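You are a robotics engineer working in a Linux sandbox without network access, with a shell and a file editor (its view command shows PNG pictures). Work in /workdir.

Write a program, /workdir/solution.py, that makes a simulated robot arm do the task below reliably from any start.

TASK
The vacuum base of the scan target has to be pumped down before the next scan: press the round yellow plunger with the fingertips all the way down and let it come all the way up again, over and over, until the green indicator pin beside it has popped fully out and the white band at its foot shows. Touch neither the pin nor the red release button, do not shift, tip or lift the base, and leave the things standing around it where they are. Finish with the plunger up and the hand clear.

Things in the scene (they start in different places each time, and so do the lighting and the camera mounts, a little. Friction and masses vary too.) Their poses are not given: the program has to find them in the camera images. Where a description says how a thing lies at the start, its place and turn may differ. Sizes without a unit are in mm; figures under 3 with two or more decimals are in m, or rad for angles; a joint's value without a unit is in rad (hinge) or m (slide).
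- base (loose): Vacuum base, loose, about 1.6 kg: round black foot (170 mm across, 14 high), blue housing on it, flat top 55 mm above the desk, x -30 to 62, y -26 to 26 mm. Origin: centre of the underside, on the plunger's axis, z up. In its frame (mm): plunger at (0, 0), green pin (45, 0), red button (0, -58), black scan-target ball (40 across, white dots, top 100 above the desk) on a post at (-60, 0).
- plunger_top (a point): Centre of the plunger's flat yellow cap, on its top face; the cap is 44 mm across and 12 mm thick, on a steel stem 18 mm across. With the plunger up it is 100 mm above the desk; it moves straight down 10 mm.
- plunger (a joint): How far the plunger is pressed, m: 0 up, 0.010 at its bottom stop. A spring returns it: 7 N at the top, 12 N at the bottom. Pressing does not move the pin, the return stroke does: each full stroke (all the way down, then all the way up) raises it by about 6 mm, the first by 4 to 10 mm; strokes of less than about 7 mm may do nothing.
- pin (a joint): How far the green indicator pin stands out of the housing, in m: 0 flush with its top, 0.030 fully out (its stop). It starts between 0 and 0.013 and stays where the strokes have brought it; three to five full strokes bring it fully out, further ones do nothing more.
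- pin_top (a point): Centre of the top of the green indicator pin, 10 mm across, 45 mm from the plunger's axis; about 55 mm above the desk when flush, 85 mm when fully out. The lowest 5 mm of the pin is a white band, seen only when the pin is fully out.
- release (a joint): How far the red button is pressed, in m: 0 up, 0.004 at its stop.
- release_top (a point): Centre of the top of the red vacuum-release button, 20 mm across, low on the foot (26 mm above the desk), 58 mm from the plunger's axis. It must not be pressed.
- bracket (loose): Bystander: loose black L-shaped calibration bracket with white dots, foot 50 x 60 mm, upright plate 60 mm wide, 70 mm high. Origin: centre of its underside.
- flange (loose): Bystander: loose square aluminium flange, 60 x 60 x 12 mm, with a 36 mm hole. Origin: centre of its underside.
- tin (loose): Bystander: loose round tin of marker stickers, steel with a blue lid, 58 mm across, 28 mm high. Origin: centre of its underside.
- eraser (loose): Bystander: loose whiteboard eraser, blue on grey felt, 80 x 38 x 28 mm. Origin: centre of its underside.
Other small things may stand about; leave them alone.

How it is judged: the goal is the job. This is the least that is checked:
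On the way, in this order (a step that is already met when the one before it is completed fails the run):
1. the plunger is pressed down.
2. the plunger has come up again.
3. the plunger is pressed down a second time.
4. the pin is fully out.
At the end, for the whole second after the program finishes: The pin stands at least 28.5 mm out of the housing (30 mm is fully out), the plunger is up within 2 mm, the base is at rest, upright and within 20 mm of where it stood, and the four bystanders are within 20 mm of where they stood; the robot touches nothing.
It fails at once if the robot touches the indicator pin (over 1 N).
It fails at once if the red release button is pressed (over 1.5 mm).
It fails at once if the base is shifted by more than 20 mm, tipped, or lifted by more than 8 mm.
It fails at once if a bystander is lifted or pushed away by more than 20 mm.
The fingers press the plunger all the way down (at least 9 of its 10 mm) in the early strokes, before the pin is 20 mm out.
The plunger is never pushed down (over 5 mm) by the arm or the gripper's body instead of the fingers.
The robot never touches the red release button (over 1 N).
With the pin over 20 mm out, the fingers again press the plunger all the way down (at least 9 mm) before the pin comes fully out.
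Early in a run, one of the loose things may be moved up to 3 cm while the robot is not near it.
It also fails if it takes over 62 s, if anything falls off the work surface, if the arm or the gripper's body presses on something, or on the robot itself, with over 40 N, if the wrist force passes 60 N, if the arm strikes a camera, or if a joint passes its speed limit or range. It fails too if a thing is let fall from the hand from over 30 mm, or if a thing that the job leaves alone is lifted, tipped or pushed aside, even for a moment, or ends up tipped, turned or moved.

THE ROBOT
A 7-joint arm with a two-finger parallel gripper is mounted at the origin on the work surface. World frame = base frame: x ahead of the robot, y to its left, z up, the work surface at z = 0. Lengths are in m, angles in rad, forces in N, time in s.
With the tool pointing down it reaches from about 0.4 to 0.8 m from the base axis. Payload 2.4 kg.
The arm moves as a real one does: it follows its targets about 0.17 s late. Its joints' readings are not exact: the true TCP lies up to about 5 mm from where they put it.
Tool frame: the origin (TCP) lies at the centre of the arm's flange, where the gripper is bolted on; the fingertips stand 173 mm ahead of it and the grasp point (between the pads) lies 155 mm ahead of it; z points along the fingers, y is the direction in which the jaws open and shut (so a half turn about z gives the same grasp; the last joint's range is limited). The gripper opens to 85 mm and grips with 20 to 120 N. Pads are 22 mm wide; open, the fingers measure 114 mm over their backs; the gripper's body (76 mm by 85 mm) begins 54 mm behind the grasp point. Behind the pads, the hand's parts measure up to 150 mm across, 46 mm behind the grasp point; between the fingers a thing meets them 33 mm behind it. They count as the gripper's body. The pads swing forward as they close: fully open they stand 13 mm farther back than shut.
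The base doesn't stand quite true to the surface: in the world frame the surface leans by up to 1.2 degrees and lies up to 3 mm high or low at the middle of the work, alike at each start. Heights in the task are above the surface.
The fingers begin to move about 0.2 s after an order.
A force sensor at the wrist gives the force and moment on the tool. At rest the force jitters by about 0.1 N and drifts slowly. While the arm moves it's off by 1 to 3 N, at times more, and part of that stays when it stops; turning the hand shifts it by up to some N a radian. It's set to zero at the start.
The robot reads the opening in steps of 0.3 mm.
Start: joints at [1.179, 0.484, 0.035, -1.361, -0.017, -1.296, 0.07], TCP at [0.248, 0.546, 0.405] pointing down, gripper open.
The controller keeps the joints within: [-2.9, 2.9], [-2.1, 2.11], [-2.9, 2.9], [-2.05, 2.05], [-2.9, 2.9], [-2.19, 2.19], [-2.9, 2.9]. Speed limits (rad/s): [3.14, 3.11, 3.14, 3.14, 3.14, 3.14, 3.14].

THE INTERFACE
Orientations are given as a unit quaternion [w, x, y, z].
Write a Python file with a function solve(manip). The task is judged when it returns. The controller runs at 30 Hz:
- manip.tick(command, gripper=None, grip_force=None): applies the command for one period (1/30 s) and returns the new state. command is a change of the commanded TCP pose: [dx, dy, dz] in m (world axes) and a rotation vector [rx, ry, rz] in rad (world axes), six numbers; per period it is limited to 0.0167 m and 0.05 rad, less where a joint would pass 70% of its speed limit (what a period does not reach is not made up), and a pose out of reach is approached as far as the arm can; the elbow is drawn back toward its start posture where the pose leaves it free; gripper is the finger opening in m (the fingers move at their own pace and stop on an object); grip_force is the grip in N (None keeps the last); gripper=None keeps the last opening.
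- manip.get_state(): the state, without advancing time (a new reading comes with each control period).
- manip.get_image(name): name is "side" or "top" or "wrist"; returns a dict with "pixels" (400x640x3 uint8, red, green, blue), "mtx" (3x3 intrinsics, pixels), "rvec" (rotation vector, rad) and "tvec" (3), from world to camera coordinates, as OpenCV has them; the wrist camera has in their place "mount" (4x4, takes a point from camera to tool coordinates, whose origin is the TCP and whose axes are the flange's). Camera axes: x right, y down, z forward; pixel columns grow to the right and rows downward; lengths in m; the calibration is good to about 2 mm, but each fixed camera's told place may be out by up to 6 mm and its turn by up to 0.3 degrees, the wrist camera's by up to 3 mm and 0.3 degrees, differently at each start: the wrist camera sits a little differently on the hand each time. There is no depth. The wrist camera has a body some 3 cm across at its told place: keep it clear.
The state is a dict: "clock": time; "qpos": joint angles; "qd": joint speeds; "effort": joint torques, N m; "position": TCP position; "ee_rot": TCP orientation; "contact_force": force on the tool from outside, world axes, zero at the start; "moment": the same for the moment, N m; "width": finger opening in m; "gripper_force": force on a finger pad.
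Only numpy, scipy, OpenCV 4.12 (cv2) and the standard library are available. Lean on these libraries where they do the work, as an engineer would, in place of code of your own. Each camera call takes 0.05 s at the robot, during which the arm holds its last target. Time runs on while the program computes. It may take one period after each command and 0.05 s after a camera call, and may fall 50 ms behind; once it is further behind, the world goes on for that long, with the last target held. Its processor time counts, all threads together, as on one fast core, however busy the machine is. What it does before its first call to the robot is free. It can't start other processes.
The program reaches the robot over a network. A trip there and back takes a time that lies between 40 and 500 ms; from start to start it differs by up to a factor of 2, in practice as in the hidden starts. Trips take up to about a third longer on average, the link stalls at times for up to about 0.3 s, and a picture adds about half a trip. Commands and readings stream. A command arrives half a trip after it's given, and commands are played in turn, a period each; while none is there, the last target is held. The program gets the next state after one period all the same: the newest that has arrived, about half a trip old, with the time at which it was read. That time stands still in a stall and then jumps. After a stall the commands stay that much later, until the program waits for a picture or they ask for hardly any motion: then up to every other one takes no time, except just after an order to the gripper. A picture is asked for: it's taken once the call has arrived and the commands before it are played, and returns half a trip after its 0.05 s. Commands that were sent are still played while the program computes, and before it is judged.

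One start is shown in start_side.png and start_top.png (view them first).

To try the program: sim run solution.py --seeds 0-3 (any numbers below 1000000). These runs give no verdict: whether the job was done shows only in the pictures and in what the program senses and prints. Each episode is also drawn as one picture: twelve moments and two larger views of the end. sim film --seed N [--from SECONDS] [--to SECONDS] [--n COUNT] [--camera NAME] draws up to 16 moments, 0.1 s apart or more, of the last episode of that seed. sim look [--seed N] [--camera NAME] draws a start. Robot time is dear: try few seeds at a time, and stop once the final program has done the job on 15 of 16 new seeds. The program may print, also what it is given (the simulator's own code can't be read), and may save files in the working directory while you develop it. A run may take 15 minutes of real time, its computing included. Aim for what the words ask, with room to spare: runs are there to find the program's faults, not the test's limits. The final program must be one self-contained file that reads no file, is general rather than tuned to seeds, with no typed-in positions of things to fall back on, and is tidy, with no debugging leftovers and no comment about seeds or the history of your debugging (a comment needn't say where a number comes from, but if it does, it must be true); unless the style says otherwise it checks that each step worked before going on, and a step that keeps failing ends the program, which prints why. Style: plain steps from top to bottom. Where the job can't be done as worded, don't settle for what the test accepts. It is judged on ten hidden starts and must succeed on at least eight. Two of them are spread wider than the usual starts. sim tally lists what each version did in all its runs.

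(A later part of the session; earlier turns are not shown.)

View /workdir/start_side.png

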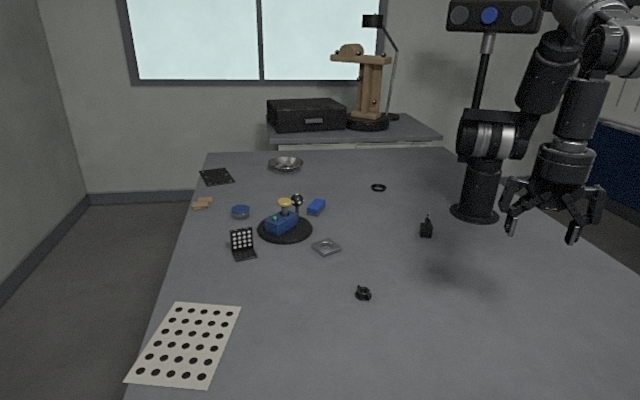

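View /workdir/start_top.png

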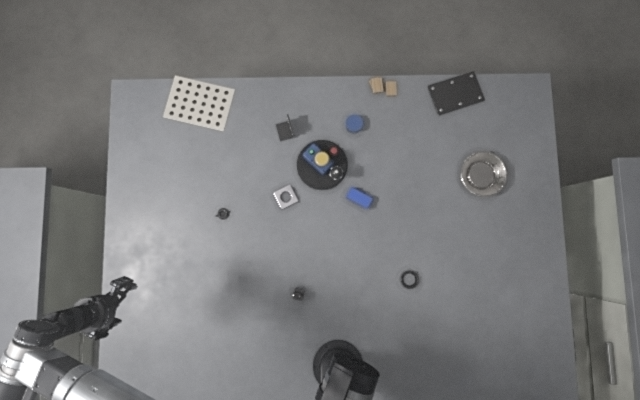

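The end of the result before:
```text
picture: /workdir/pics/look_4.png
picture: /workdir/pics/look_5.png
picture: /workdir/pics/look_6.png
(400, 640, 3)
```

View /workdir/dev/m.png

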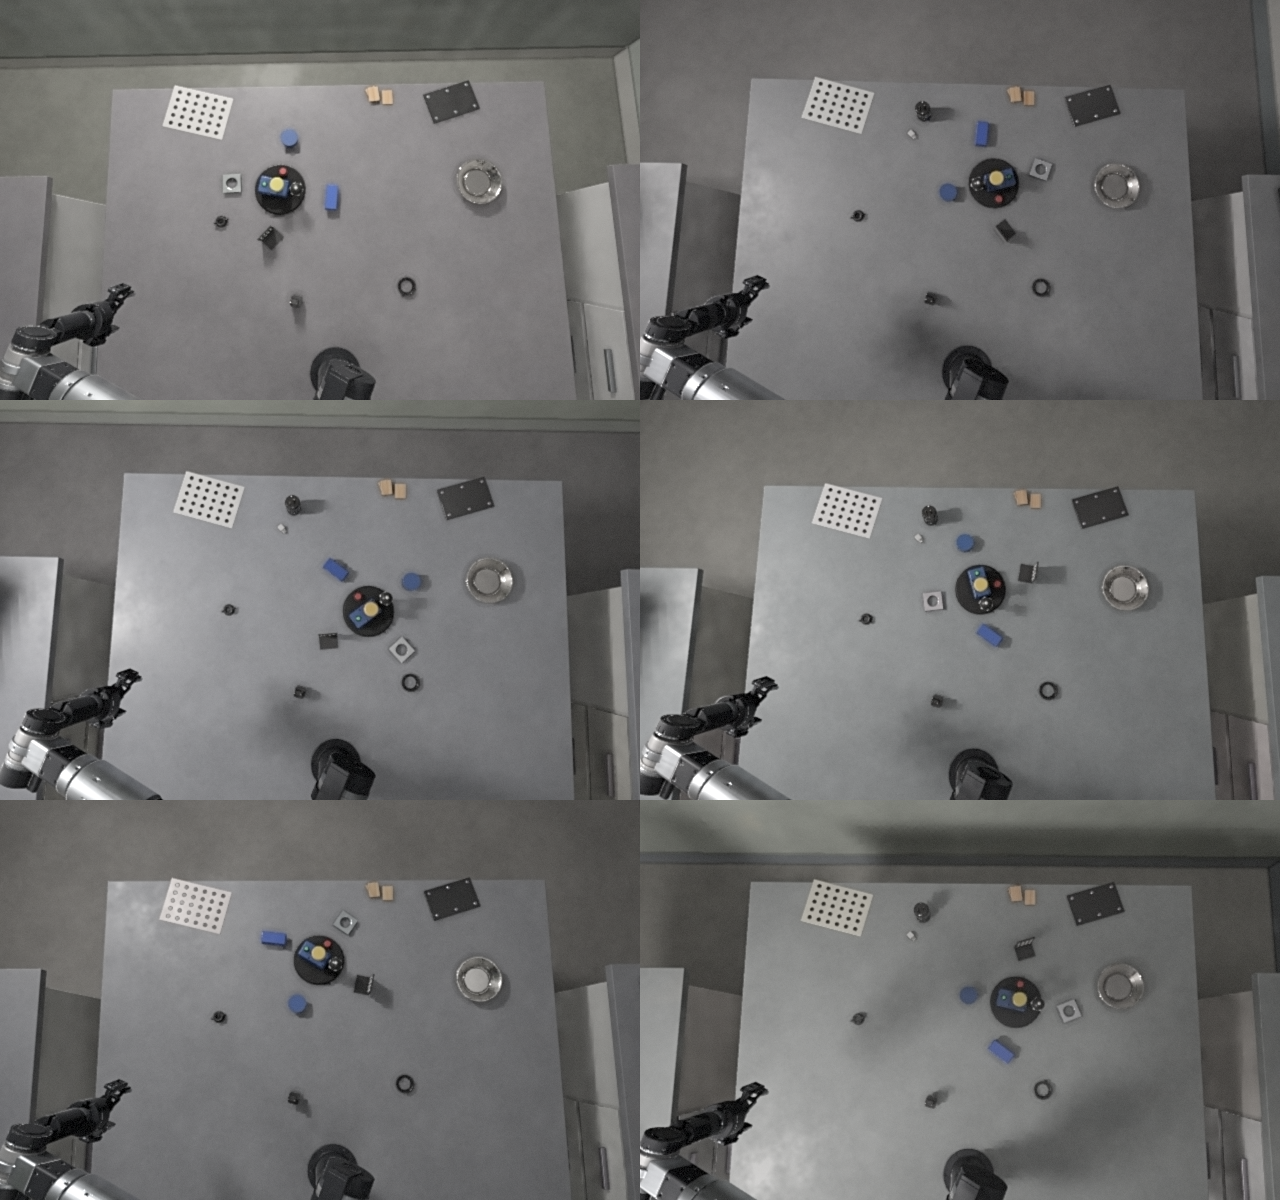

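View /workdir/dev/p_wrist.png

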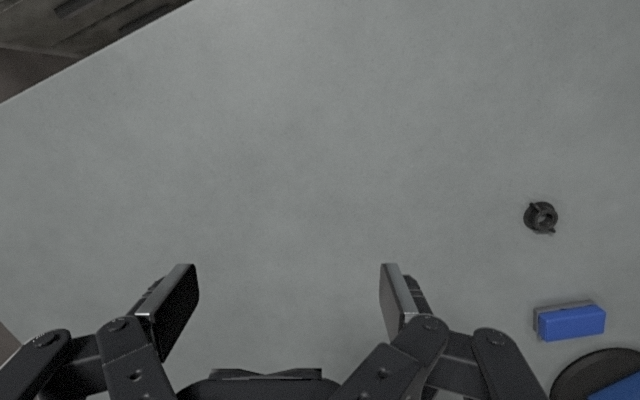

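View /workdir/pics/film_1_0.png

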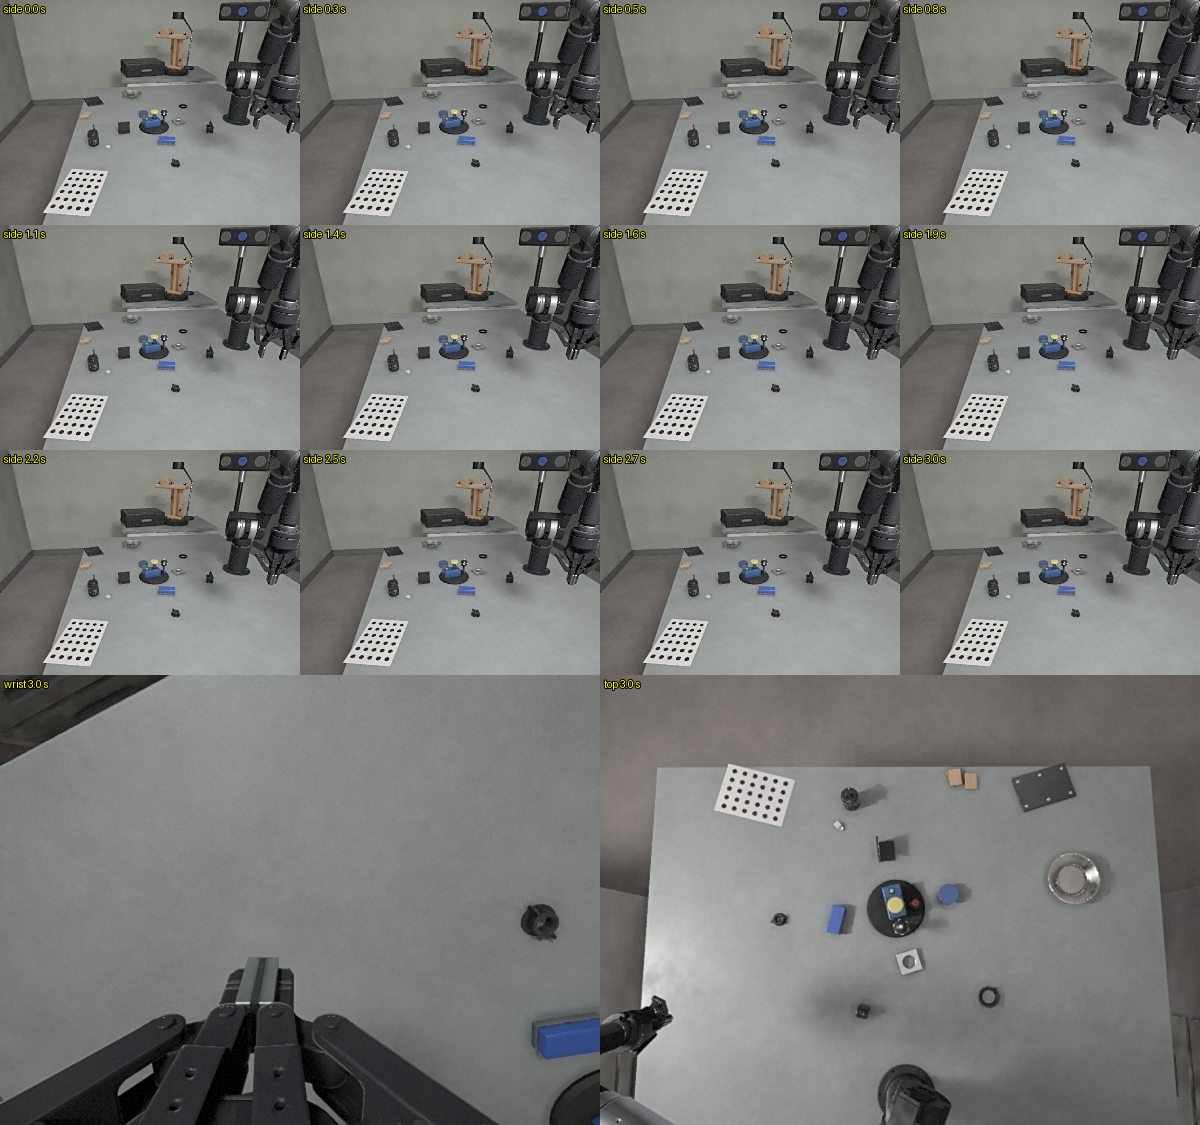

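```bash
cd /workdir; python3 -c "
import cv2,numpy as np
fs=[f'pics/look_{i}.png' for i in range(1,7)]+['dev/p_top.png','start_top.png']
cr=[]
for f in fs:
    im=cv2.imread(f); h=cv2.cvtColor(im,cv2.COLOR_BGR2HSV)
    print(f)
    for name,m in dict(y=cv2.inRange(h,(10,70,70),(38,255,255)),r=cv2.inRange(h,(0,90,50),(8,255,255))|cv2.inRange(h,(170,90,50),(180,255,255)),g=cv2.inRange(h,(50,70,50),(90,255,255))).items():
        n,l,st,c=cv2.connectedComponentsWithStats(m)
        for i in range(1,n):
            if st[i,4]>3:
                med=np.median(h[l==i],0); print('  ',name,st[i,4],c[i].round(),med)
                if name=='y' and med[0]>20 and st[i,4]>90: cc=c[i].astype(int)
    cr.append(cv2.resize(im[cc[1]-35:cc[1]+35,cc[0]-35:cc[0]+35],None,fx=4,fy=4,interpolation=cv2.INTER_NEAREST))
cv2.imwrite('dev/m.png',np.vstack([np.hstack(cr[:4]),np.hstack(cr[4:])]))"
```

View /workdir/dev/m.png

```text
pics/look_1.png
   y 44 [372.  93.] [ 16.  74. 214.]
   y 38 [387.  97.] [ 16.  73. 212.]
   y 9 [380.  97.] [ 15.  74. 124.]
   y 8 [375. 101.] [15.  78.5 86.5]
   y 6 [279. 177.] [24.5 94.  98. ]
   y 84 [277. 184.] [ 27.   88.5 219. ]
   r 29 [283. 173.] [  1.  99. 123.]
Traceback (most recent call last):
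  File "<string>", line 14, in <module>
    cr.append(cv2.resize(im[cc[1]-35:cc[1]+35,cc[0]-35:cc[0]+35],None,fx=4,fy=4,interpolation=cv2.INTER_NEAREST))
                            ^^
NameError: name 'cc' is not defined. Did you mean: 'cr'?
```

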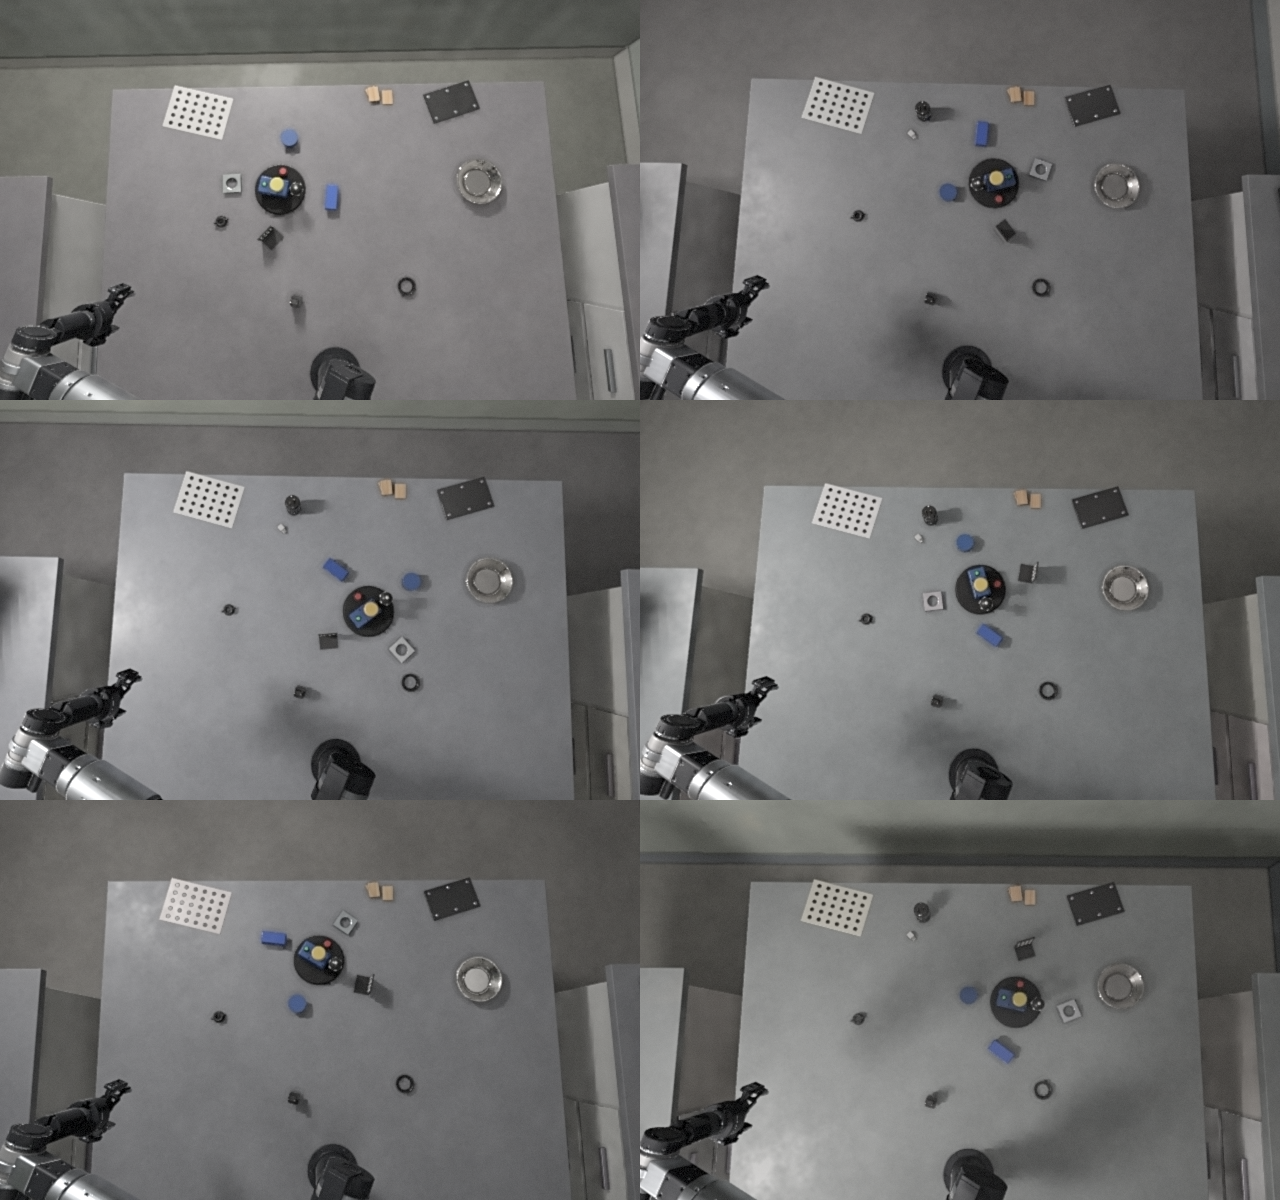

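```bash
cd /workdir; python3 -c "
import cv2,numpy as np
fs=[f'pics/look_{i}.png' for i in range(1,7)]+['dev/p_top.png','start_top.png']
cr=[]
for f in fs:
    im=cv2.imread(f); h=cv2.cvtColor(im,cv2.COLOR_BGR2HSV)
    print(f)
    for name,m in dict(y=cv2.inRange(h,(19,50,70),(38,255,255)),r=cv2.inRange(h,(0,60,50),(8,255,255))|cv2.inRange(h,(170,60,50),(180,255,255)),g=cv2.inRange(h,(50,50,70),(92,255,255))).items():
        n,l,st,c=cv2.connectedComponentsWithStats(m)
        for i in range(1,n):
            if st[i,4]>3:
                med=np.median(h[l==i],0); print('  ',name,st[i,4],c[i].round(),med)
                if name=='y' and med[0]>20 and st[i,4]>70: cc=c[i].astype(int)
    cr.append(cv2.resize(im[cc[1]-35:cc[1]+35,cc[0]-35:cc[0]+35],None,fx=4,fy=4,interpolation=cv2.INTER_NEAREST))
cv2.imwrite('dev/m2.png',np.vstack([np.hstack(cr[:4]),np.hstack(cr[4:])]))"
```

View /workdir/dev/m2.png

```text
pics/look_1.png
   y 139 [277. 183.] [ 27.  79. 218.]
   r 81 [283. 171.] [  1.  83. 100.]
   g 5 [265. 185.] [ 91.  65. 129.]
pics/look_2.png
   y 166 [356. 177.] [ 22.  86. 175.]
   r 59 [358. 199.] [ 0. 91. 97.]
   g 4 [369. 176.] [88.  58.5 76. ]
pics/look_3.png
   y 158 [371. 209.] [ 21.  86. 180.]
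   r 65 [357. 196.] [ 0. 89. 93.]
   g 8 [358. 218.] [ 85.  53. 149.]
pics/look_4.png
   y 139 [341. 184.] [ 22.  89. 186.]
   r 43 [357. 183.] [ 1. 97. 92.]
   g 16 [336. 173.] [ 86.5  64.  124.5]
pics/look_5.png
   y 140 [319. 152.] [ 23.  88. 183.]
   r 55 [327. 143.] [ 0. 96. 99.]
   g 9 [306. 148.] [ 86.  56. 146.]
pics/look_6.png
   y 163 [380. 198.] [ 23.  84. 152.]
   r 54 [380. 184.] [ 0.5 81.5 85.5]
   g 6 [364. 196.] [88.  54.5 86. ]
dev/p_top.png
   y 135 [321. 205.] [ 25.  84. 196.]
   r 47 [338. 203.] [ 0. 97. 86.]
   g 13 [317. 192.] [ 85.  57. 160.]
start_top.png
   y 142 [322. 158.] [ 22.   83.5 196. ]
   r 66 [333. 150.] [ 2.5 75.  98. ]
   g 10 [312. 151.] [ 89.   56.  140.5]
```

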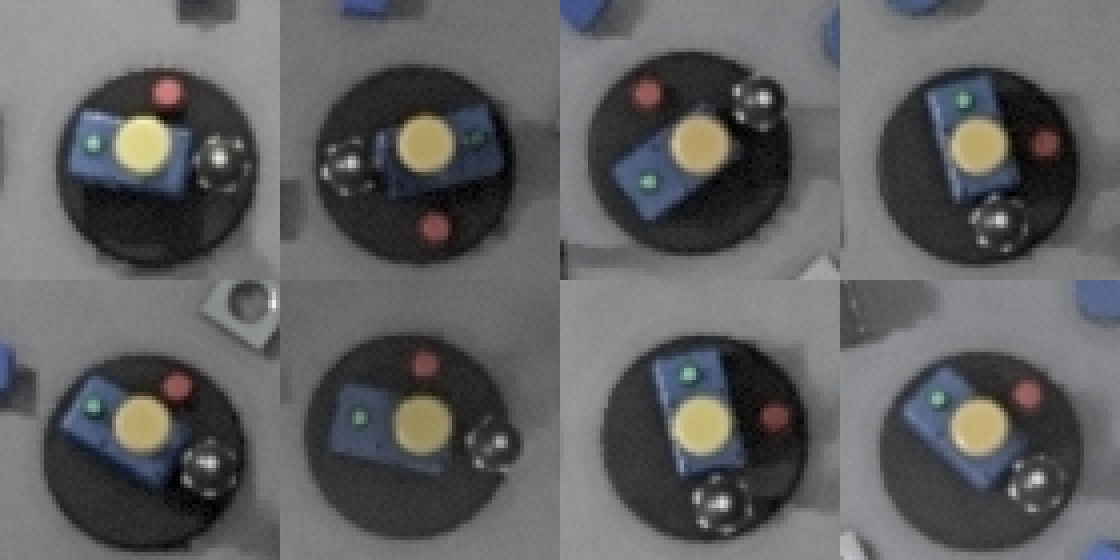

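```bash
cd /workdir; cat > dev/probe2.py <<'E'
import numpy as np, cv2, pickle, time
from scipy.spatial.transform import Rotation as Rot
np.set_printoptions(precision=4, suppress=True, linewidth=200)
def rot(s): return Rot.from_quat(s["ee_rot"],scalar_first=True)
def blobs(px,kind):
    h=cv2.cvtColor(px,cv2.COLOR_RGB2HSV)
    m=cv2.inRange(h,(18,50,70),(38,255,255)) if kind=="y" else cv2.inRange(h,(0,60,50),(8,255,255))|cv2.inRange(h,(170,60,50),(180,255,255))
    n,l,st,c=cv2.connectedComponentsWithStats(m)
    return [c[i] for i in sorted(range(1,n),key=lambda i:-st[i,4]) if st[i,4]>15]
def hit(K,R,p,uv,z):
    d=R@np.linalg.solve(K,[*uv,1]); return p+d*(z-p[2])/d[2]
def find(px,K,R,p):
    for y in blobs(px,"y"):
        c=hit(K,R,p,y,.098)
        for r in blobs(px,"r"):
            b=hit(K,R,p,r,.024)
            if abs(np.linalg.norm((b-c)[:2])-.058)<.015: return c,np.arctan2(*(b-c)[1::-1])
def solve(manip):
    log=[];pics=[]
    def tick(c,tag=""):
        s=manip.tick(c,gripper=0.0,grip_force=60); log.append((tag,np.array(c),s)); return s
    def wait(n,tag=""):
        for _ in range(n): s=tick(np.zeros(6),tag)
        return s
    def pic():
        im=manip.get_image("wrist"); s=manip.get_state(); pics.append((im,s))
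        R=rot(s).as_matrix(); M=im["mount"]
        return im["pixels"],im["mtx"],R@M[:3,:3],s["position"]+R@M[:3,3]
    def move(d,r,n,tag=""):
        u=np.linspace(0,1,n+1); u=u*u*(3-2*u)
        for w in np.diff(u): tick(np.r_[d,r]*w,tag)
    im=manip.get_image("top"); R=Rot.from_rotvec(im["rvec"]).as_matrix().T
    c,yaw=find(im["pixels"],im["mtx"],R,-R@im["tvec"]); print(c,yaw)
    az=np.arctan2(c[1],c[0]); q7=(az-yaw+np.pi)%(2*np.pi)-np.pi; q7=np.clip(q7,-2.6,2.6); yaw=az-q7
    s=manip.get_state(); x=rot(s).as_matrix()[:,0]; y0=np.arctan2(x[1],x[0])
    tgt=np.r_[c[:2],.173+.16]
    move(tgt-s["position"],[0,0,yaw-y0],130,"go"); wait(25,"go"); c,yw=find(*pic()); s=manip.get_state()
    print(tgt,s["position"],s["qpos"],q7,c,yw,yaw,rot(s).as_matrix())
    tgt=np.r_[c[:2],.173+.125]
    move(tgt-s["position"],[0,0,0],25,"hov"); wait(25,"hov"); print(find(*pic()),manip.get_state()["position"],tgt)
    for k in range(6):
        f0=wait(5,"tare")["contact_force"][2]; z=0
        if k: move([0,0,-depth+.018],[0,0,0],15,f"d{k}"); z=depth-.018
        v=.0002 if k==0 else .0004
        while z<.05:
            s=tick([0,0,-v,0,0,0],f"d{k}"); z+=v
            if s["contact_force"][2]-f0>17 or (k and z>=depth-1e-6): break
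        if k==0: depth=z
        s=wait(25,f"h{k}"); print(k,z,s["position"],s["contact_force"],s["clock"])
        move([0,0,z],[0,0,0],20,f"u{k}"); wait(15,f"u{k}"); pic()
    pickle.dump((log,pics),open(f"dev/log_{c[0]*1000:.0f}_{c[1]*1000:.0f}.pkl","wb"))
E
sim run dev/probe2.py --seeds 1-2; ls dev
```

```text
seed 1: ran (39.77 s)
  peaks (forces smoothed over 0.04 s; joint_speed as a share of its limit): {'wrist_N': 32.06, 'joint_speed': 0.09}
  printed:
    [0.585  0.1772 0.098 ] -0.1859709533239035
    [0.585  0.1772 0.333 ] [0.5851 0.1773 0.3334] [ 0.4185  0.5954 -0.1055 -1.3866  0.0644 -1.1632  0.4921] 0.48004428328475557 [0.5897 0.1694 0.098 ] -0.20705582642819512 -0.18597095332390357 [[ 0.9828 -0.1849 -0.0002]
     [-0.1849 -0.9828 -0.    ]
     [-0.0002  0.     -1.    ]]
    (array([0.5925, 0.1677, 0.098 ]), np.float64(-0.18818447023491777)) [0.5897 0.1694 0.2979] [0.5897 0.1694 0.298 ]
    0 0.03979999999999987 [0.5897 0.1695 0.2621] [-13.9847  -0.5453  29.5387] 15.0583
    1 0.03979999999999984 [0.5898 0.1695 0.2621] [-13.2082  -0.1282  28.1159] 19.45
    2 0.03979999999999984 [0.5898 0.1693 0.2621] [-12.4935  -0.3901  27.1362] 23.8417
    3 0.03979999999999984 [0.5898 0.1693 0.2622] [-12.7735  -0.6452  26.2989] 28.2417
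    4 0.03979999999999984 [0.5898 0.1692 0.2621] [-12.4945  -0.8302  26.9212] 32.6333
    5 0.03979999999999984 [0.5898 0.1692 0.2622] [-12.4861  -1.0517  26.309 ] 37.0167
seed 2: ran (39.94 s)
  peaks (forces smoothed over 0.04 s; joint_speed as a share of its limit): {'wrist_N': 42.23, 'joint_speed': 0.23}
  printed:
    [ 0.61   -0.0772  0.098 ] -2.879383635536214
    [ 0.61   -0.0772  0.333 ] [ 0.6102 -0.0771  0.3334] [ 0.1126  0.6567 -0.2981 -1.3288  0.1951 -1.1844  2.5261] 2.6 [ 0.605  -0.0807  0.098 ] -2.871893707359777 -2.725918636526302 [[-0.9148 -0.4038  0.0001]
     [-0.4038  0.9148  0.0003]
     [-0.0002  0.0002 -1.    ]]
    (array([ 0.6021, -0.0817,  0.098 ]), np.float64(-2.8763527877099544)) [ 0.605  -0.0807  0.298 ] [ 0.605  -0.0807  0.298 ]
    0 0.039199999999999874 [ 0.6052 -0.0807  0.2631] [-13.4396   5.8827  38.036 ] 15.1667
    1 0.03919999999999985 [ 0.6051 -0.0807  0.2632] [-11.028    5.0967  32.0408] 19.5667
    2 0.03919999999999985 [ 0.6051 -0.0807  0.2632] [-10.6675   5.8433  30.3106] 23.9667
    3 0.03919999999999985 [ 0.6051 -0.0807  0.2632] [-10.5113   5.7148  30.7534] 28.3583
    4 0.03919999999999985 [ 0.605  -0.081   0.2632] [-10.6328   4.2342  30.6165] 32.8167
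    5 0.03919999999999985 [ 0.6051 -0.0807  0.2632] [-10.6433   5.1295  29.1089] 37.2
seed 1 drawn, picture: /workdir/pics/film_3_1.png
seed 2 drawn, picture: /workdir/pics/film_3_2.png
2 run
log_590_169.pkl
log_605_-81.pkl
m.png
m2.png
p_side.png
p_top.png
p_wrist.png
probe.py
probe2.py
```

```bash
cd /workdir; cat > dev/plot.py <<'E'
import pickle,numpy as np,cv2,sys
np.set_printoptions(precision=2,suppress=True,linewidth=200)
rows=[]
for f in ["dev/log_590_169.pkl","dev/log_605_-81.pkl"]:
    log,pics=pickle.load(open(f,"rb"))
    z=0
    print(f)
    for i,(t,c,s) in enumerate(log):
        z+=c[2]
        if t in("d0","h0","u0","d1","h1") and i%4==0 and (s["position"][2]<.279): print(t,round(s["clock"],2),round(z*1000+log[0][2]["position"][2]*1000,2),s["position"]*1000,s["contact_force"],s["width"])
    cv2.imwrite(f[:-4]+".png",np.hstack([p[0]["pixels"][:,:,::-1] for p in pics[:2]]))
    rows.append(np.hstack([cv2.resize(p[0]["pixels"][170:260,195:265,::-1],None,fx=3,fy=3,interpolation=cv2.INTER_NEAREST) for p in pics[1:]]))
    print(pics[0][0]["mount"],pics[0][0]["mtx"])
cv2.imwrite("dev/m.png",np.vstack(rows))
cv2.imwrite("dev/m2.png",np.vstack([cv2.imread("dev/log_590_169.png"),cv2.imread("dev/log_605_-81.png")]))
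E
python3 dev/plot.py
```

View /workdir/dev/m2.png

View /workdir/dev/m.png

```text
dev/log_590_169.pkl
d0 11.18 276.23 [589.66 169.38 278.36] [-3.92  0.12  0.06] 0.0
d0 11.3 275.43 [589.67 169.38 277.61] [-4.03  0.21 -0.03] 0.0
d0 11.45 274.63 [589.66 169.38 276.71] [-3.84  0.02 -0.01] 0.0
d0 11.57 273.83 [589.66 169.38 276.01] [-3.94  0.04 -0.08] 0.0
d0 11.71 273.03 [589.66 169.38 275.16] [-3.9  -0.04 -0.1 ] 0.0
d0 11.82 272.23 [589.66 169.38 274.51] [-3.92  0.1  -0.03] 0.0
d0 11.97 271.43 [589.66 169.38 273.56] [-3.95 -0.19  0.03] 0.0
d0 12.11 270.63 [589.66 169.38 272.76] [-3.96 -0.04 -0.12] 0.0
d0 12.22 269.83 [589.68 169.39 272.35] [-4.91  0.12  4.9 ] 0.0
d0 12.37 269.03 [589.66 169.39 272.08] [-6.03 -0.14  6.36] 0.0
d0 12.5 268.23 [589.66 169.39 271.3 ] [-6.16  0.02  7.03] 0.0
d0 12.63 267.43 [589.66 169.39 270.55] [-6.31  0.02  7.59] 0.0
d0 12.78 266.63 [589.65 169.4  269.75] [-6.51  0.    7.87] 0.0
d0 12.91 265.83 [589.65 169.4  269.02] [-6.45  0.03  8.04] 0.0
d0 13.04 265.03 [589.65 169.39 268.25] [-6.7  -0.02  8.51] 0.0
d0 13.18 264.23 [589.65 169.4  267.5 ] [-6.79  0.05  8.72] 0.0
d0 13.31 263.43 [589.64 169.4  266.72] [-6.64  0.07  8.67] 0.0
d0 13.43 262.63 [589.64 169.4  266.1 ] [-6.95 -0.13  9.42] 0.0
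d0 13.57 261.83 [589.64 169.4  265.32] [-7.12 -0.1  10.08] 0.0
d0 13.71 261.03 [589.64 169.4  264.53] [-7.35 -0.09 10.21] 0.0
d0 13.82 260.23 [589.64 169.4  263.87] [-7.28 -0.04 10.31] 0.0
d0 13.97 259.43 [589.63 169.4  263.09] [-7.71  0.01 10.84] 0.0
d0 14.11 258.63 [589.63 169.4  262.28] [-7.76 -0.04 12.51] 0.0
d0 14.24 257.83 [589.66 169.43 262.24] [-9.72 -0.16 17.2 ] 0.0
h0 14.38 257.83 [589.68 169.46 262.18] [-11.44  -0.25  23.23] 0.0
h0 14.51 257.83 [589.67 169.49 262.14] [-12.53  -0.32  26.74] 0.0
h0 14.64 257.83 [589.67 169.51 262.13] [-13.03  -0.38  28.  ] 0.0
h0 14.77 257.83 [589.68 169.49 262.13] [-13.25  -0.4   28.74] 0.0
h0 14.91 257.83 [589.7  169.48 262.12] [-13.63  -0.57  29.31] 0.0
h0 15.05 257.83 [589.71 169.5  262.12] [-14.19  -0.45  29.58] 0.0
u0 15.18 260.25 [589.72 169.5  262.11] [-14.35  -0.59  30.  ] 0.0
u0 15.3 269.04 [589.73 169.51 262.11] [-14.75  -0.66  30.2 ] 0.0
u0 15.44 280.71 [589.61 169.45 262.46] [-6.94 -0.21 10.81] 0.0
u0 15.53 291.41 [589.56 169.39 265.53] [-3.62  0.98  8.73] 0.0
u0 15.71 297.34 [589.09 169.19 277.6 ] [-4.69  0.04 -0.31] 0.0
d1 17.36 272.63 [589.63 169.47 277.2 ] [-3.85 -0.16 -0.56] 0.0
d1 17.52 271.03 [589.76 169.5  274.98] [-3.74  0.15 -0.04] 0.0
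d1 17.65 269.43 [589.74 169.49 273.44] [-4.13  0.06 -0.02] 0.0
d1 17.77 267.83 [589.72 169.48 272.2 ] [-4.8   0.12  4.52] 0.0
d1 17.92 266.23 [589.73 169.48 271.35] [-5.98  0.29  6.9 ] 0.0
d1 18.05 264.63 [589.71 169.48 269.89] [-6.24 -0.06  7.65] 0.0
d1 18.19 263.03 [589.71 169.48 268.3 ] [-6.53 -0.08  8.62] 0.0
d1 18.31 261.43 [589.7  169.47 266.97] [-6.65 -0.34  8.86] 0.0
d1 18.43 259.83 [589.7  169.47 265.64] [-7.04 -0.52  9.87] 0.0
d1 18.57 258.23 [589.7  169.47 263.99] [-7.55 -0.3  10.56] 0.0
h1 18.72 257.83 [589.7  169.47 262.41] [-7.54 -0.82 11.39] 0.0
h1 18.82 257.83 [589.74 169.47 262.19] [-10.92   0.32  21.72] 0.0
h1 18.98 257.83 [589.77 169.48 262.15] [-12.98   0.05  26.38] 0.0
h1 19.11 257.83 [589.78 169.48 262.15] [-13.38  -0.14  26.65] 0.0
h1 19.24 257.83 [589.76 169.48 262.13] [-13.21   0.17  28.05] 0.0
h1 19.38 257.83 [589.76 169.48 262.13] [-13.29  -0.05  28.07] 0.0
[[ 0.   -0.95 -0.32  0.08]
 [ 1.    0.    0.    0.02]
 [ 0.   -0.32  0.95  0.03]
 [ 0.    0.    0.    1.  ]] [[315.92   0.   322.66]
 [  0.   315.92 197.14]
 [  0.     0.     1.  ]]
dev/log_605_-81.pkl
d0 11.36 276.24 [604.97 -80.73 278.73] [-1.57  1.29 -0.04] 0.0
d0 11.5 275.44 [604.97 -80.73 277.87] [-1.6   1.38  0.06] 0.0
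d0 11.63 274.64 [604.97 -80.73 277.07] [-1.57  1.59 -0.09] 0.0
d0 11.77 273.84 [604.97 -80.73 276.27] [-1.45  1.63  0.2 ] 0.0
d0 11.89 273.04 [604.97 -80.73 275.52] [-1.4   1.39  0.06] 0.0
d0 12.04 272.24 [604.97 -80.73 274.62] [-1.4   1.42  0.11] 0.0
d0 12.17 271.44 [604.97 -80.73 273.87] [-1.3   1.78 -0.2 ] 0.0
d0 12.29 270.64 [605.   -80.73 273.4 ] [-2.37  2.11  4.93] 0.0
d0 12.43 269.84 [604.98 -80.73 273.06] [-3.19  2.11  6.01] 0.0
d0 12.57 269.04 [604.97 -80.73 272.4 ] [-3.23  2.21  6.67] 0.0
d0 12.69 268.24 [604.97 -80.73 271.69] [-3.52  2.12  7.29] 0.0
d0 12.82 267.44 [604.97 -80.73 270.99] [-3.69  2.39  7.59] 0.0
d0 12.97 266.64 [604.97 -80.73 270.11] [-3.89  2.31  8.03] 0.0
d0 13.1 265.84 [604.96 -80.73 269.42] [-3.84  2.48  8.37] 0.0
d0 13.23 265.04 [604.96 -80.73 268.65] [-4.07  2.47  8.54] 0.0
d0 13.36 264.24 [604.96 -80.74 267.94] [-4.12  2.43  8.94] 0.0
d0 13.5 263.44 [604.96 -80.74 267.13] [-4.19  2.39  9.06] 0.0
d0 13.62 262.64 [604.96 -80.74 266.45] [-4.46  2.42  9.91] 0.0
d0 13.76 261.84 [604.95 -80.74 265.72] [-4.49  2.5  10.05] 0.0
d0 13.9 261.04 [604.95 -80.74 264.93] [-4.47  2.7  10.59] 0.0
d0 14.03 260.24 [604.95 -80.74 264.18] [-4.72  2.56 10.71] 0.0
d0 14.17 259.44 [604.95 -80.74 263.44] [-4.65  2.7  11.35] 0.0
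d0 14.28 258.64 [604.99 -80.74 263.3 ] [-6.18  3.33 16.41] 0.0
h0 14.43 258.44 [605.01 -80.73 263.25] [-7.89  3.97 22.38] 0.0
h0 14.57 258.44 [605.02 -80.72 263.2 ] [-9.47  4.6  27.64] 0.0
h0 14.69 258.44 [605.05 -80.71 263.16] [-10.53   5.    31.18] 0.0
h0 14.83 258.44 [605.09 -80.71 263.14] [-11.51   5.23  33.53] 0.0
h0 14.97 258.44 [605.13 -80.7  263.12] [-12.32   5.33  35.52] 0.0
h0 15.1 258.44 [605.16 -80.71 263.11] [-13.14   5.79  37.23] 0.0
u0 15.23 259.54 [605.19 -80.71 263.09] [-13.75   5.86  38.9 ] 0.0
u0 15.37 266.91 [605.21 -80.7  263.08] [-14.23   6.12  39.91] 0.0
u0 15.5 278.04 [605.11 -80.69 263.26] [-9.61  4.12 21.6 ] 0.0
u0 15.62 289.18 [604.9  -80.69 265.32] [-1.09  2.02  9.63] 0.0
u0 15.76 296.54 [604.78 -80.68 273.93] [-0.88  2.18  0.66] 0.0
d1 17.6 272.04 [604.93 -80.73 277.47] [-1.18  1.48  0.09] 0.0
d1 17.74 270.44 [605.04 -80.75 275.62] [-1.43  1.25 -0.06] 0.0
d1 17.88 268.84 [605.02 -80.74 274.01] [-1.53  1.62  0.06] 0.0
d1 17.99 267.24 [605.05 -80.73 272.99] [-3.16  2.23  6.52] 0.0
d1 18.14 265.64 [605.02 -80.69 271.67] [-3.42  2.29  7.26] 0.0
d1 18.27 264.04 [605.02 -80.71 270.25] [-3.72  2.46  8.09] 0.0
d1 18.38 262.44 [605.01 -80.74 269.04] [-3.78  2.37  8.59] 0.0
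d1 18.53 260.84 [605.01 -80.73 267.24] [-4.1   2.75  8.85] 0.0
d1 18.66 259.24 [605.01 -80.73 265.85] [-4.44  2.65 10.2 ] 0.0
h1 18.8 258.44 [605.   -80.73 264.27] [-4.57  2.86 11.04] 0.0
h1 18.93 258.44 [605.04 -80.74 263.26] [-6.32  4.   21.6 ] 0.0
h1 18.97 258.44 [605.05 -80.75 263.26] [-7.25  4.45 21.88] 0.0
h1 19.19 258.44 [605.08 -80.75 263.18] [-10.21   5.31  30.02] 0.0
h1 19.33 258.44 [605.1  -80.69 263.18] [-10.81   4.91  30.26] 0.0
h1 19.47 258.44 [605.11 -80.68 263.16] [-10.64   5.02  31.64] 0.0
[[ 0.   -0.95 -0.32  0.08]
 [ 1.    0.    0.    0.02]
 [ 0.   -0.32  0.95  0.03]
 [ 0.    0.    0.    1.  ]] [[315.92   0.   322.66]
 [  0.   315.92 197.14]
 [  0.     0.     1.  ]]
```

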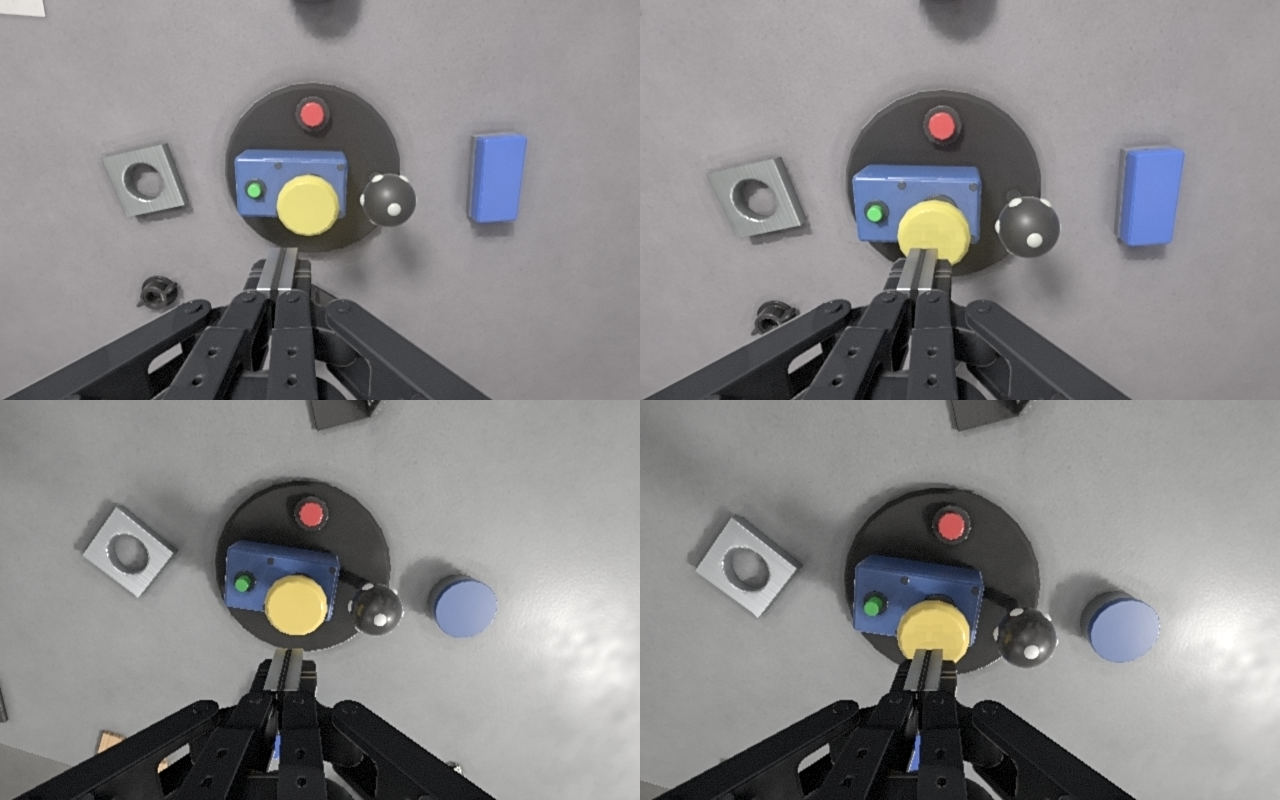

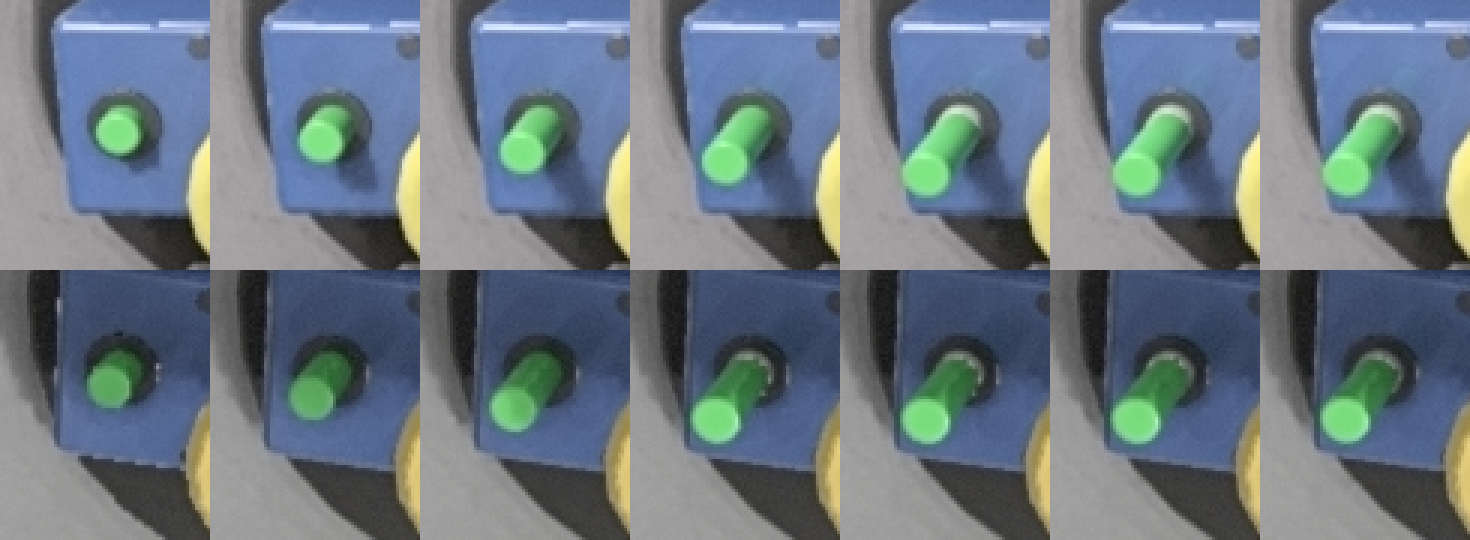

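```bash
cd /workdir; cat > solution.py <<'E'
"""Pump the vacuum base down: stroke the yellow plunger until the green pin is fully out.

The top camera finds the base and the wrist camera centres the shut fingers over the plunger.
Each stroke is pressed by feel to the bottom stop, and the pin is measured after each one.
Lengths are in m, angles in rad, forces in N.
"""
import cv2
import numpy as np
from scipy.ndimage import map_coordinates
from scipy.optimize import least_squares
from scipy.spatial.transform import Rotation

# The base.
CAP_HEIGHT, CAP_RADIUS, CAP_THICKNESS = 0.100, 0.022, 0.012
STROKE = 0.010
HOUSING_HEIGHT = 0.055
PIN_OFFSET, PIN_RADIUS, PIN_TRAVEL, BAND_WIDTH = 0.045, 0.005, 0.030, 0.005
BUTTON_OFFSET, BUTTON_HEIGHT, BUTTON_RADIUS = 0.058, 0.026, 0.010

# The hand and its motion.
FINGER_LENGTH = 0.173
GRIP_FORCE = 60.0
PERIOD = 1 / 30
MAX_STEP, MAX_TURN = 0.011, 0.04    # per period
WRIST_RANGE = 2.7                   # used part of the last joint's range
SURVEY_GAP, HOVER_GAP, CLEAR_GAP = 0.075, 0.035, 0.110    # fingertips above the cap

# Pressing.
APPROACH_SPEED, PRESS_SPEED = 0.040, 0.018
TOUCH_FORCE, STOP_FORCE, JAM_FORCE = 3.5, 15.5, 35.0
OVERTRAVEL, MAX_OVERTRAVEL = 0.0028, 0.006    # of the target past the stop: the arm yields

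MAX_STROKES = 7
LAST_STROKE_TIME = 52.0
TRIES = 3

# OpenCV HSV ranges.
YELLOW = [((15, 45, 60), (40, 255, 255))]
RED = [((0, 55, 45), (9, 255, 255)), ((168, 55, 45), (180, 255, 255))]
GREEN = [((45, 60, 35), (85, 255, 255))]
BLUE = [((95, 45, 25), (130, 255, 255))]

UP = np.array([0.0, 0.0, 1.0])


class StepFailed(Exception):
    """A step of the job did not work."""


def heading(angle):
    """Horizontal unit vector(s) at the given angle(s)."""
    return np.stack([np.cos(angle), np.sin(angle), np.zeros_like(angle)], axis=-1)


def bearing(vector):
    return np.arctan2(vector[1], vector[0])


def wrap(angle):
    return (angle + np.pi) % (2 * np.pi) - np.pi


def tool_axes(state):
    return Rotation.from_quat(np.roll(state["ee_rot"], -1)).as_matrix()


# ---------------------------------------------------------------- seeing

class View:
    """A picture and the place it was taken from."""

    def __init__(self, image, state=None):
        self.pixels, self.mtx = image["pixels"], image["mtx"]
        self.hsv = cv2.cvtColor(self.pixels, cv2.COLOR_RGB2HSV)
        if "mount" in image:
            self.axes = tool_axes(state) @ image["mount"][:3, :3]
            self.origin = state["position"] + tool_axes(state) @ image["mount"][:3, 3]
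        else:
            self.axes = Rotation.from_rotvec(np.ravel(image["rvec"])).as_matrix().T
            self.origin = -self.axes @ np.ravel(image["tvec"])

    def project(self, points):
        rays = (points - self.origin) @ self.axes @ self.mtx.T
        return rays[..., :2] / rays[..., 2:]

    def at_height(self, pixel, z):
        ray = self.axes @ np.linalg.solve(self.mtx, [*pixel, 1.0])
        return self.origin + ray * (z - self.origin[2]) / ray[2]

    def sample(self, channel, points):
        uv = self.project(points)
        return map_coordinates(channel, [uv[..., 1], uv[..., 0]], order=1, output=float)

    def mask(self, colour):
        return np.bitwise_or.reduce([cv2.inRange(self.hsv, *span) for span in colour])

    def blobs(self, colour, z, radius):
        """(centre at height z, outline) of the patches about as large as a disc of this radius."""
        found = []
        outlines, _ = cv2.findContours(self.mask(colour), cv2.RETR_EXTERNAL, cv2.CHAIN_APPROX_NONE)
        for outline in outlines:
            m = cv2.moments(cv2.convexHull(outline))
            if m["m00"] < 6:
                continue
            centre = self.at_height((m["m10"] / m["m00"], m["m01"] / m["m00"]), z)
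            depth = (centre - self.origin) @ self.axes[:, 2]
            if 0.5 < np.sqrt(m["m00"] / np.pi) * depth / self.mtx[0, 0] / radius < 2.0:
                found.append((centre, outline[:, 0].astype(float)))
        return found


def find_base(view):
    """Cap centre, cap outline and the base's yaw, or None.

    The base is a yellow disc with a red one at the right distance and blue housing beside them.
    """
    blue = view.mask(BLUE)
    matches = []
    buttons = view.blobs(RED, BUTTON_HEIGHT, BUTTON_RADIUS)
    for cap, outline in view.blobs(YELLOW, CAP_HEIGHT - CAP_THICKNESS / 3, CAP_RADIUS):
        for button, _ in buttons:
            error = abs(np.linalg.norm((button - cap)[:2]) - BUTTON_OFFSET)
            yaw = bearing(button - cap) + np.pi / 2
            housing = np.r_[cap[:2], HOUSING_HEIGHT] + 0.047 * heading(yaw + np.linspace(-0.5, 0.5, 11))
            if error < 0.02 and np.mean(view.sample(blue, housing) > 127) > 0.2:
                matches.append((error, np.r_[cap[:2], CAP_HEIGHT], outline, yaw))
    return min(matches, key=lambda match: match[0])[1:] if matches else None


def fit_cylinder(view, outline, radius, ends, guess, angles):
    """Fit an upright cylinder's silhouette to an outline, by their extents in given image directions.

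    ends(parameters) gives the centres of the cylinder's two ends. Returns the parameters.
    """
    directions = heading(angles)[:, :2].T
    rim = radius * heading(np.linspace(0, 2 * np.pi, 48, endpoint=False))
    seen = (outline @ directions).max(axis=0)

    def misfit(parameters):
        rims = np.concatenate([end + rim for end in ends(parameters)])
        return (view.project(rims) @ directions).max(axis=0) - seen

    return least_squares(misfit, guess, x_scale=0.001, loss="soft_l1", max_nfev=30).x


def measure_cap(view):
    """Centre of the cap's top face and the base's yaw from a wrist picture, or None."""
    base = find_base(view)
    if base is None:
        return None
    guess, outline, yaw = base
    away_from_fingers = np.radians(np.arange(150, 391, 10))
    cap = fit_cylinder(view, outline, CAP_RADIUS, lambda top: (top, top - CAP_THICKNESS * UP),
                       guess, away_from_fingers)
    return (cap, yaw) if abs(cap[2] - CAP_HEIGHT) < 0.025 else None


def measure_pin(view, foot, foot_known):
    """Where the pin leaves the housing and how far it stands out, or None.

    The foot itself can be fitted only while the pin is green all the way down.
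    """
    patches = [(np.linalg.norm((centre - foot)[:2]), outline)
               for centre, outline in view.blobs(GREEN, foot[2] + PIN_TRAVEL / 3, 1.2 * PIN_RADIUS)]
    distance, outline = min(patches, key=lambda patch: patch[0], default=(np.inf, None))
    if distance > 0.02:
        return None

    def foot_of(parameters):
        return foot if foot_known else np.r_[parameters[1:], foot[2]]

    def green_ends(parameters):
        out = abs(parameters[0])
        white = max(0.0, out - (PIN_TRAVEL - BAND_WIDTH))
        return foot_of(parameters) + white * UP, foot_of(parameters) + out * UP

    guess = [PIN_TRAVEL / 2] if foot_known else [PIN_TRAVEL / 4, *foot[:2]]
    fit = fit_cylinder(view, outline, PIN_RADIUS, green_ends, guess, np.radians(np.arange(0, 360, 15)))
    return foot_of(fit), abs(fit[0])


def band_contrast(view, foot):
    """How much whiter the pin's side is at its foot than higher up."""
    whiteness = view.pixels.min(axis=2)
    near_side = foot + PIN_RADIUS * heading(bearing(view.origin - foot) + np.linspace(-0.7, 0.7, 7))

    def profile(low, high):
        heights = np.linspace(low, high, 9)[:, None, None]
        return np.median(view.sample(whiteness, near_side + heights * UP), axis=1)

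    return profile(0.0, BAND_WIDTH).max() / max(np.median(profile(0.009, 0.016)), 1.0)


# ---------------------------------------------------------------- moving

class Arm:
    """The arm with its fingers shut. Keeps track of the commanded TCP position."""

    def __init__(self, manip):
        self.manip = manip
        self.state = manip.get_state()
        self.target = np.array(self.state["position"])
        self.yaw = bearing(tool_axes(self.state)[:, 0])

    def step(self, shift=(0.0, 0.0, 0.0), turn=0.0):
        self.state = self.manip.tick([*shift, 0.0, 0.0, turn], gripper=0.0, grip_force=GRIP_FORCE)
        self.target = self.target + shift
        self.yaw += turn

    def hold(self, seconds):
        for _ in range(round(seconds / PERIOD)):
            self.step()

    def move(self, goal, turn=0.0):
        """Go smoothly to goal on an arc about the robot's axis, turning the hand on the way."""
        start, end = (np.array([np.hypot(*p[:2]), bearing(p), p[2]]) for p in (self.target, goal))
        distance = np.linalg.norm(goal - self.target)
        largest_turn = max(abs(turn), abs(turn - (end[1] - start[1])))
        count = int(max(1.5 * distance / MAX_STEP, 1.5 * largest_turn / MAX_TURN,
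                        80 * np.sqrt(distance), 4))
        time = np.linspace(0, 1, count + 1)
        progress = time ** 2 * (3 - 2 * time)
        for share, gain in zip(progress[1:], np.diff(progress)):
            radius, angle, z = start + share * (end - start)
            self.step(radius * heading(angle) + z * UP - self.target, gain * turn)

    def look(self):
        """A wrist picture taken with the arm at rest."""
        for _ in range(2 * TRIES):
            self.hold(0.5)
            image = self.manip.get_image("wrist")
            self.state = self.manip.get_state()
            if np.abs(self.state["qd"]).max() < 0.02:
                self.target = np.array(self.state["position"])
                return View(image, self.state)
        raise StepFailed("the arm does not come to rest")


def above(cap, gap):
    """TCP position that puts the fingertips this far above the cap."""
    return cap + (gap + FINGER_LENGTH) * UP


# ---------------------------------------------------------------- the steps

def locate_base(manip):
    for _ in range(TRIES):
        base = find_base(View(manip.get_image("top")))
        if base is not None:
            return base[0], base[2]
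    raise StepFailed("the top camera does not show the base")


def go_to_base(arm, cap, base_yaw):
    """Bring the wrist camera over the red button, from where it sees the whole side of the pin."""
    wrist = np.clip(wrap(bearing(cap) - (base_yaw - np.radians(85))), -WRIST_RANGE, WRIST_RANGE)
    yaw = bearing(cap) - wrist
    arm.move(above(cap, SURVEY_GAP) - 0.02 * heading(yaw), yaw - arm.yaw)


def centre_over_cap(arm):
    """Hover over the cap. Returns the picture from there, the cap's centre and the base's yaw."""
    for _ in range(2 * TRIES):
        view = arm.look()
        found = measure_cap(view)
        if found is None:
            continue
        cap, base_yaw = found
        error = above(cap, HOVER_GAP) - arm.target
        if np.linalg.norm(error[:2]) < 0.003 and abs(error[2]) < 0.013:
            return view, cap, base_yaw
        arm.move(above(cap, HOVER_GAP))
    raise StepFailed("cannot find the plunger from the wrist and centre the hand over it")


def inspect(arm, pin_offset=None):
    """Cap centre, the offset from it to the pin's foot, the pin's height and whether its band shows."""
    for _ in range(TRIES):
        view, cap, base_yaw = centre_over_cap(arm)
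        if pin_offset is None:
            offset = PIN_OFFSET * heading(base_yaw) - (CAP_HEIGHT - HOUSING_HEIGHT) * UP
        else:
            offset = pin_offset
        pin = measure_pin(view, cap + offset, foot_known=pin_offset is not None)
        if pin is not None:
            foot, height = pin
            return cap, foot - cap, height, band_contrast(view, foot) > 1.4
    raise StepFailed("the wrist camera does not show the green pin")


def press(arm, cap):
    """Press the plunger until its bottom stop is felt. Returns the travel and the force.

    Readings arrive late, so the target is never sent more than the overtravel below the highest
    place at which the stop can still be. That bounds the force whatever the delay.
    """
    if arm.state["width"] > 0.003 or tool_axes(arm.state)[2, 2] > -0.995:
        raise StepFailed("the fingers are not shut and pointing down")
    tare = arm.state["contact_force"][2]
    touch_z = above(cap, 0.0)[2]
    free_z = arm.target[2]
    overtravel = OVERTRAVEL
    while overtravel < MAX_OVERTRAVEL and arm.target[2] > touch_z - STROKE - 0.02:
        z, load = arm.state["position"][2], arm.state["contact_force"][2] - tare
        if load < TOUCH_FORCE:
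            free_z, overtravel = z, OVERTRAVEL
        elif load > STOP_FORCE and free_z - z > 0.9 * STROKE:
            return free_z - z, load
        elif load > JAM_FORCE:
            break
        room = arm.target[2] - (min(free_z - STROKE, z) - overtravel)
        descent = PERIOD * (APPROACH_SPEED if arm.target[2] > touch_z + 0.003 else PRESS_SPEED)
        if room < descent:
            overtravel += 0.0005 * PERIOD
        arm.step(-np.clip(room, 0.0, descent) * UP)
    return None


def pump(manip, arm):
    cap, base_yaw = locate_base(manip)
    go_to_base(arm, cap, base_yaw)
    cap, pin_offset, height, _ = inspect(arm)
    print(f"plunger at {np.round(cap, 3)}, pin {1000 * height:.1f} mm out")

    for stroke in range(1, MAX_STROKES + 1):
        if arm.state["clock"] > LAST_STROKE_TIME:
            raise StepFailed("no time is left for another stroke")
        hover = arm.target
        pressed = press(arm, cap)
        arm.move(hover)
        cap, _, height, band_shows = inspect(arm, pin_offset)
        print(stroke, pressed, cap, height, band_shows, arm.state["clock"])
        if band_shows and height > PIN_TRAVEL - 0.003:
            return
    raise StepFailed(f"the pin is not seen fully out after {MAX_STROKES} strokes")


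def solve(manip):
    arm = Arm(manip)
    try:
        pump(manip, arm)
        print("done")
    except StepFailed as reason:
        print(f"stopped: {reason}")
    arm.move(np.r_[arm.target[:2], CAP_HEIGHT + CLEAR_GAP + FINGER_LENGTH])
    arm.hold(0.5)
E
cat > dev/off.py <<'E'
import sys,pickle,time,numpy as np; sys.path.insert(0,'.')
from solution import *
np.set_printoptions(precision=2,suppress=True)
for f in sys.argv[1:]:
    log,pics=pickle.load(open(f,"rb")); off=None; print(f)
    for i,(im,s) in enumerate(pics):
        t=time.process_time(); v=View(im,s); cap,yaw=measure_cap(v)
        o=off if off is not None else PIN_OFFSET*heading(yaw)-.045*UP
        foot,h=measure_pin(v,cap+o,off is not None)
        if i==1: off=foot-cap
        print(cap*1000,round(yaw,3),(foot-cap)*1000,np.linalg.norm((foot-cap)[:2]).round(4),round(h*1000,1),round(band_contrast(v,foot),2),np.abs(s["qd"]).max().round(4),round(time.process_time()-t,3))
E
python3 dev/off.py dev/log_*.pkl
```

```text
dev/log_590_169.pkl
Traceback (most recent call last):
  File "/workdir/dev/off.py", line 7, in <module>
    t=time.process_time(); v=View(im,s); cap,yaw=measure_cap(v)
                                         ^^^^^^^
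TypeError: cannot unpack non-iterable NoneType object
```

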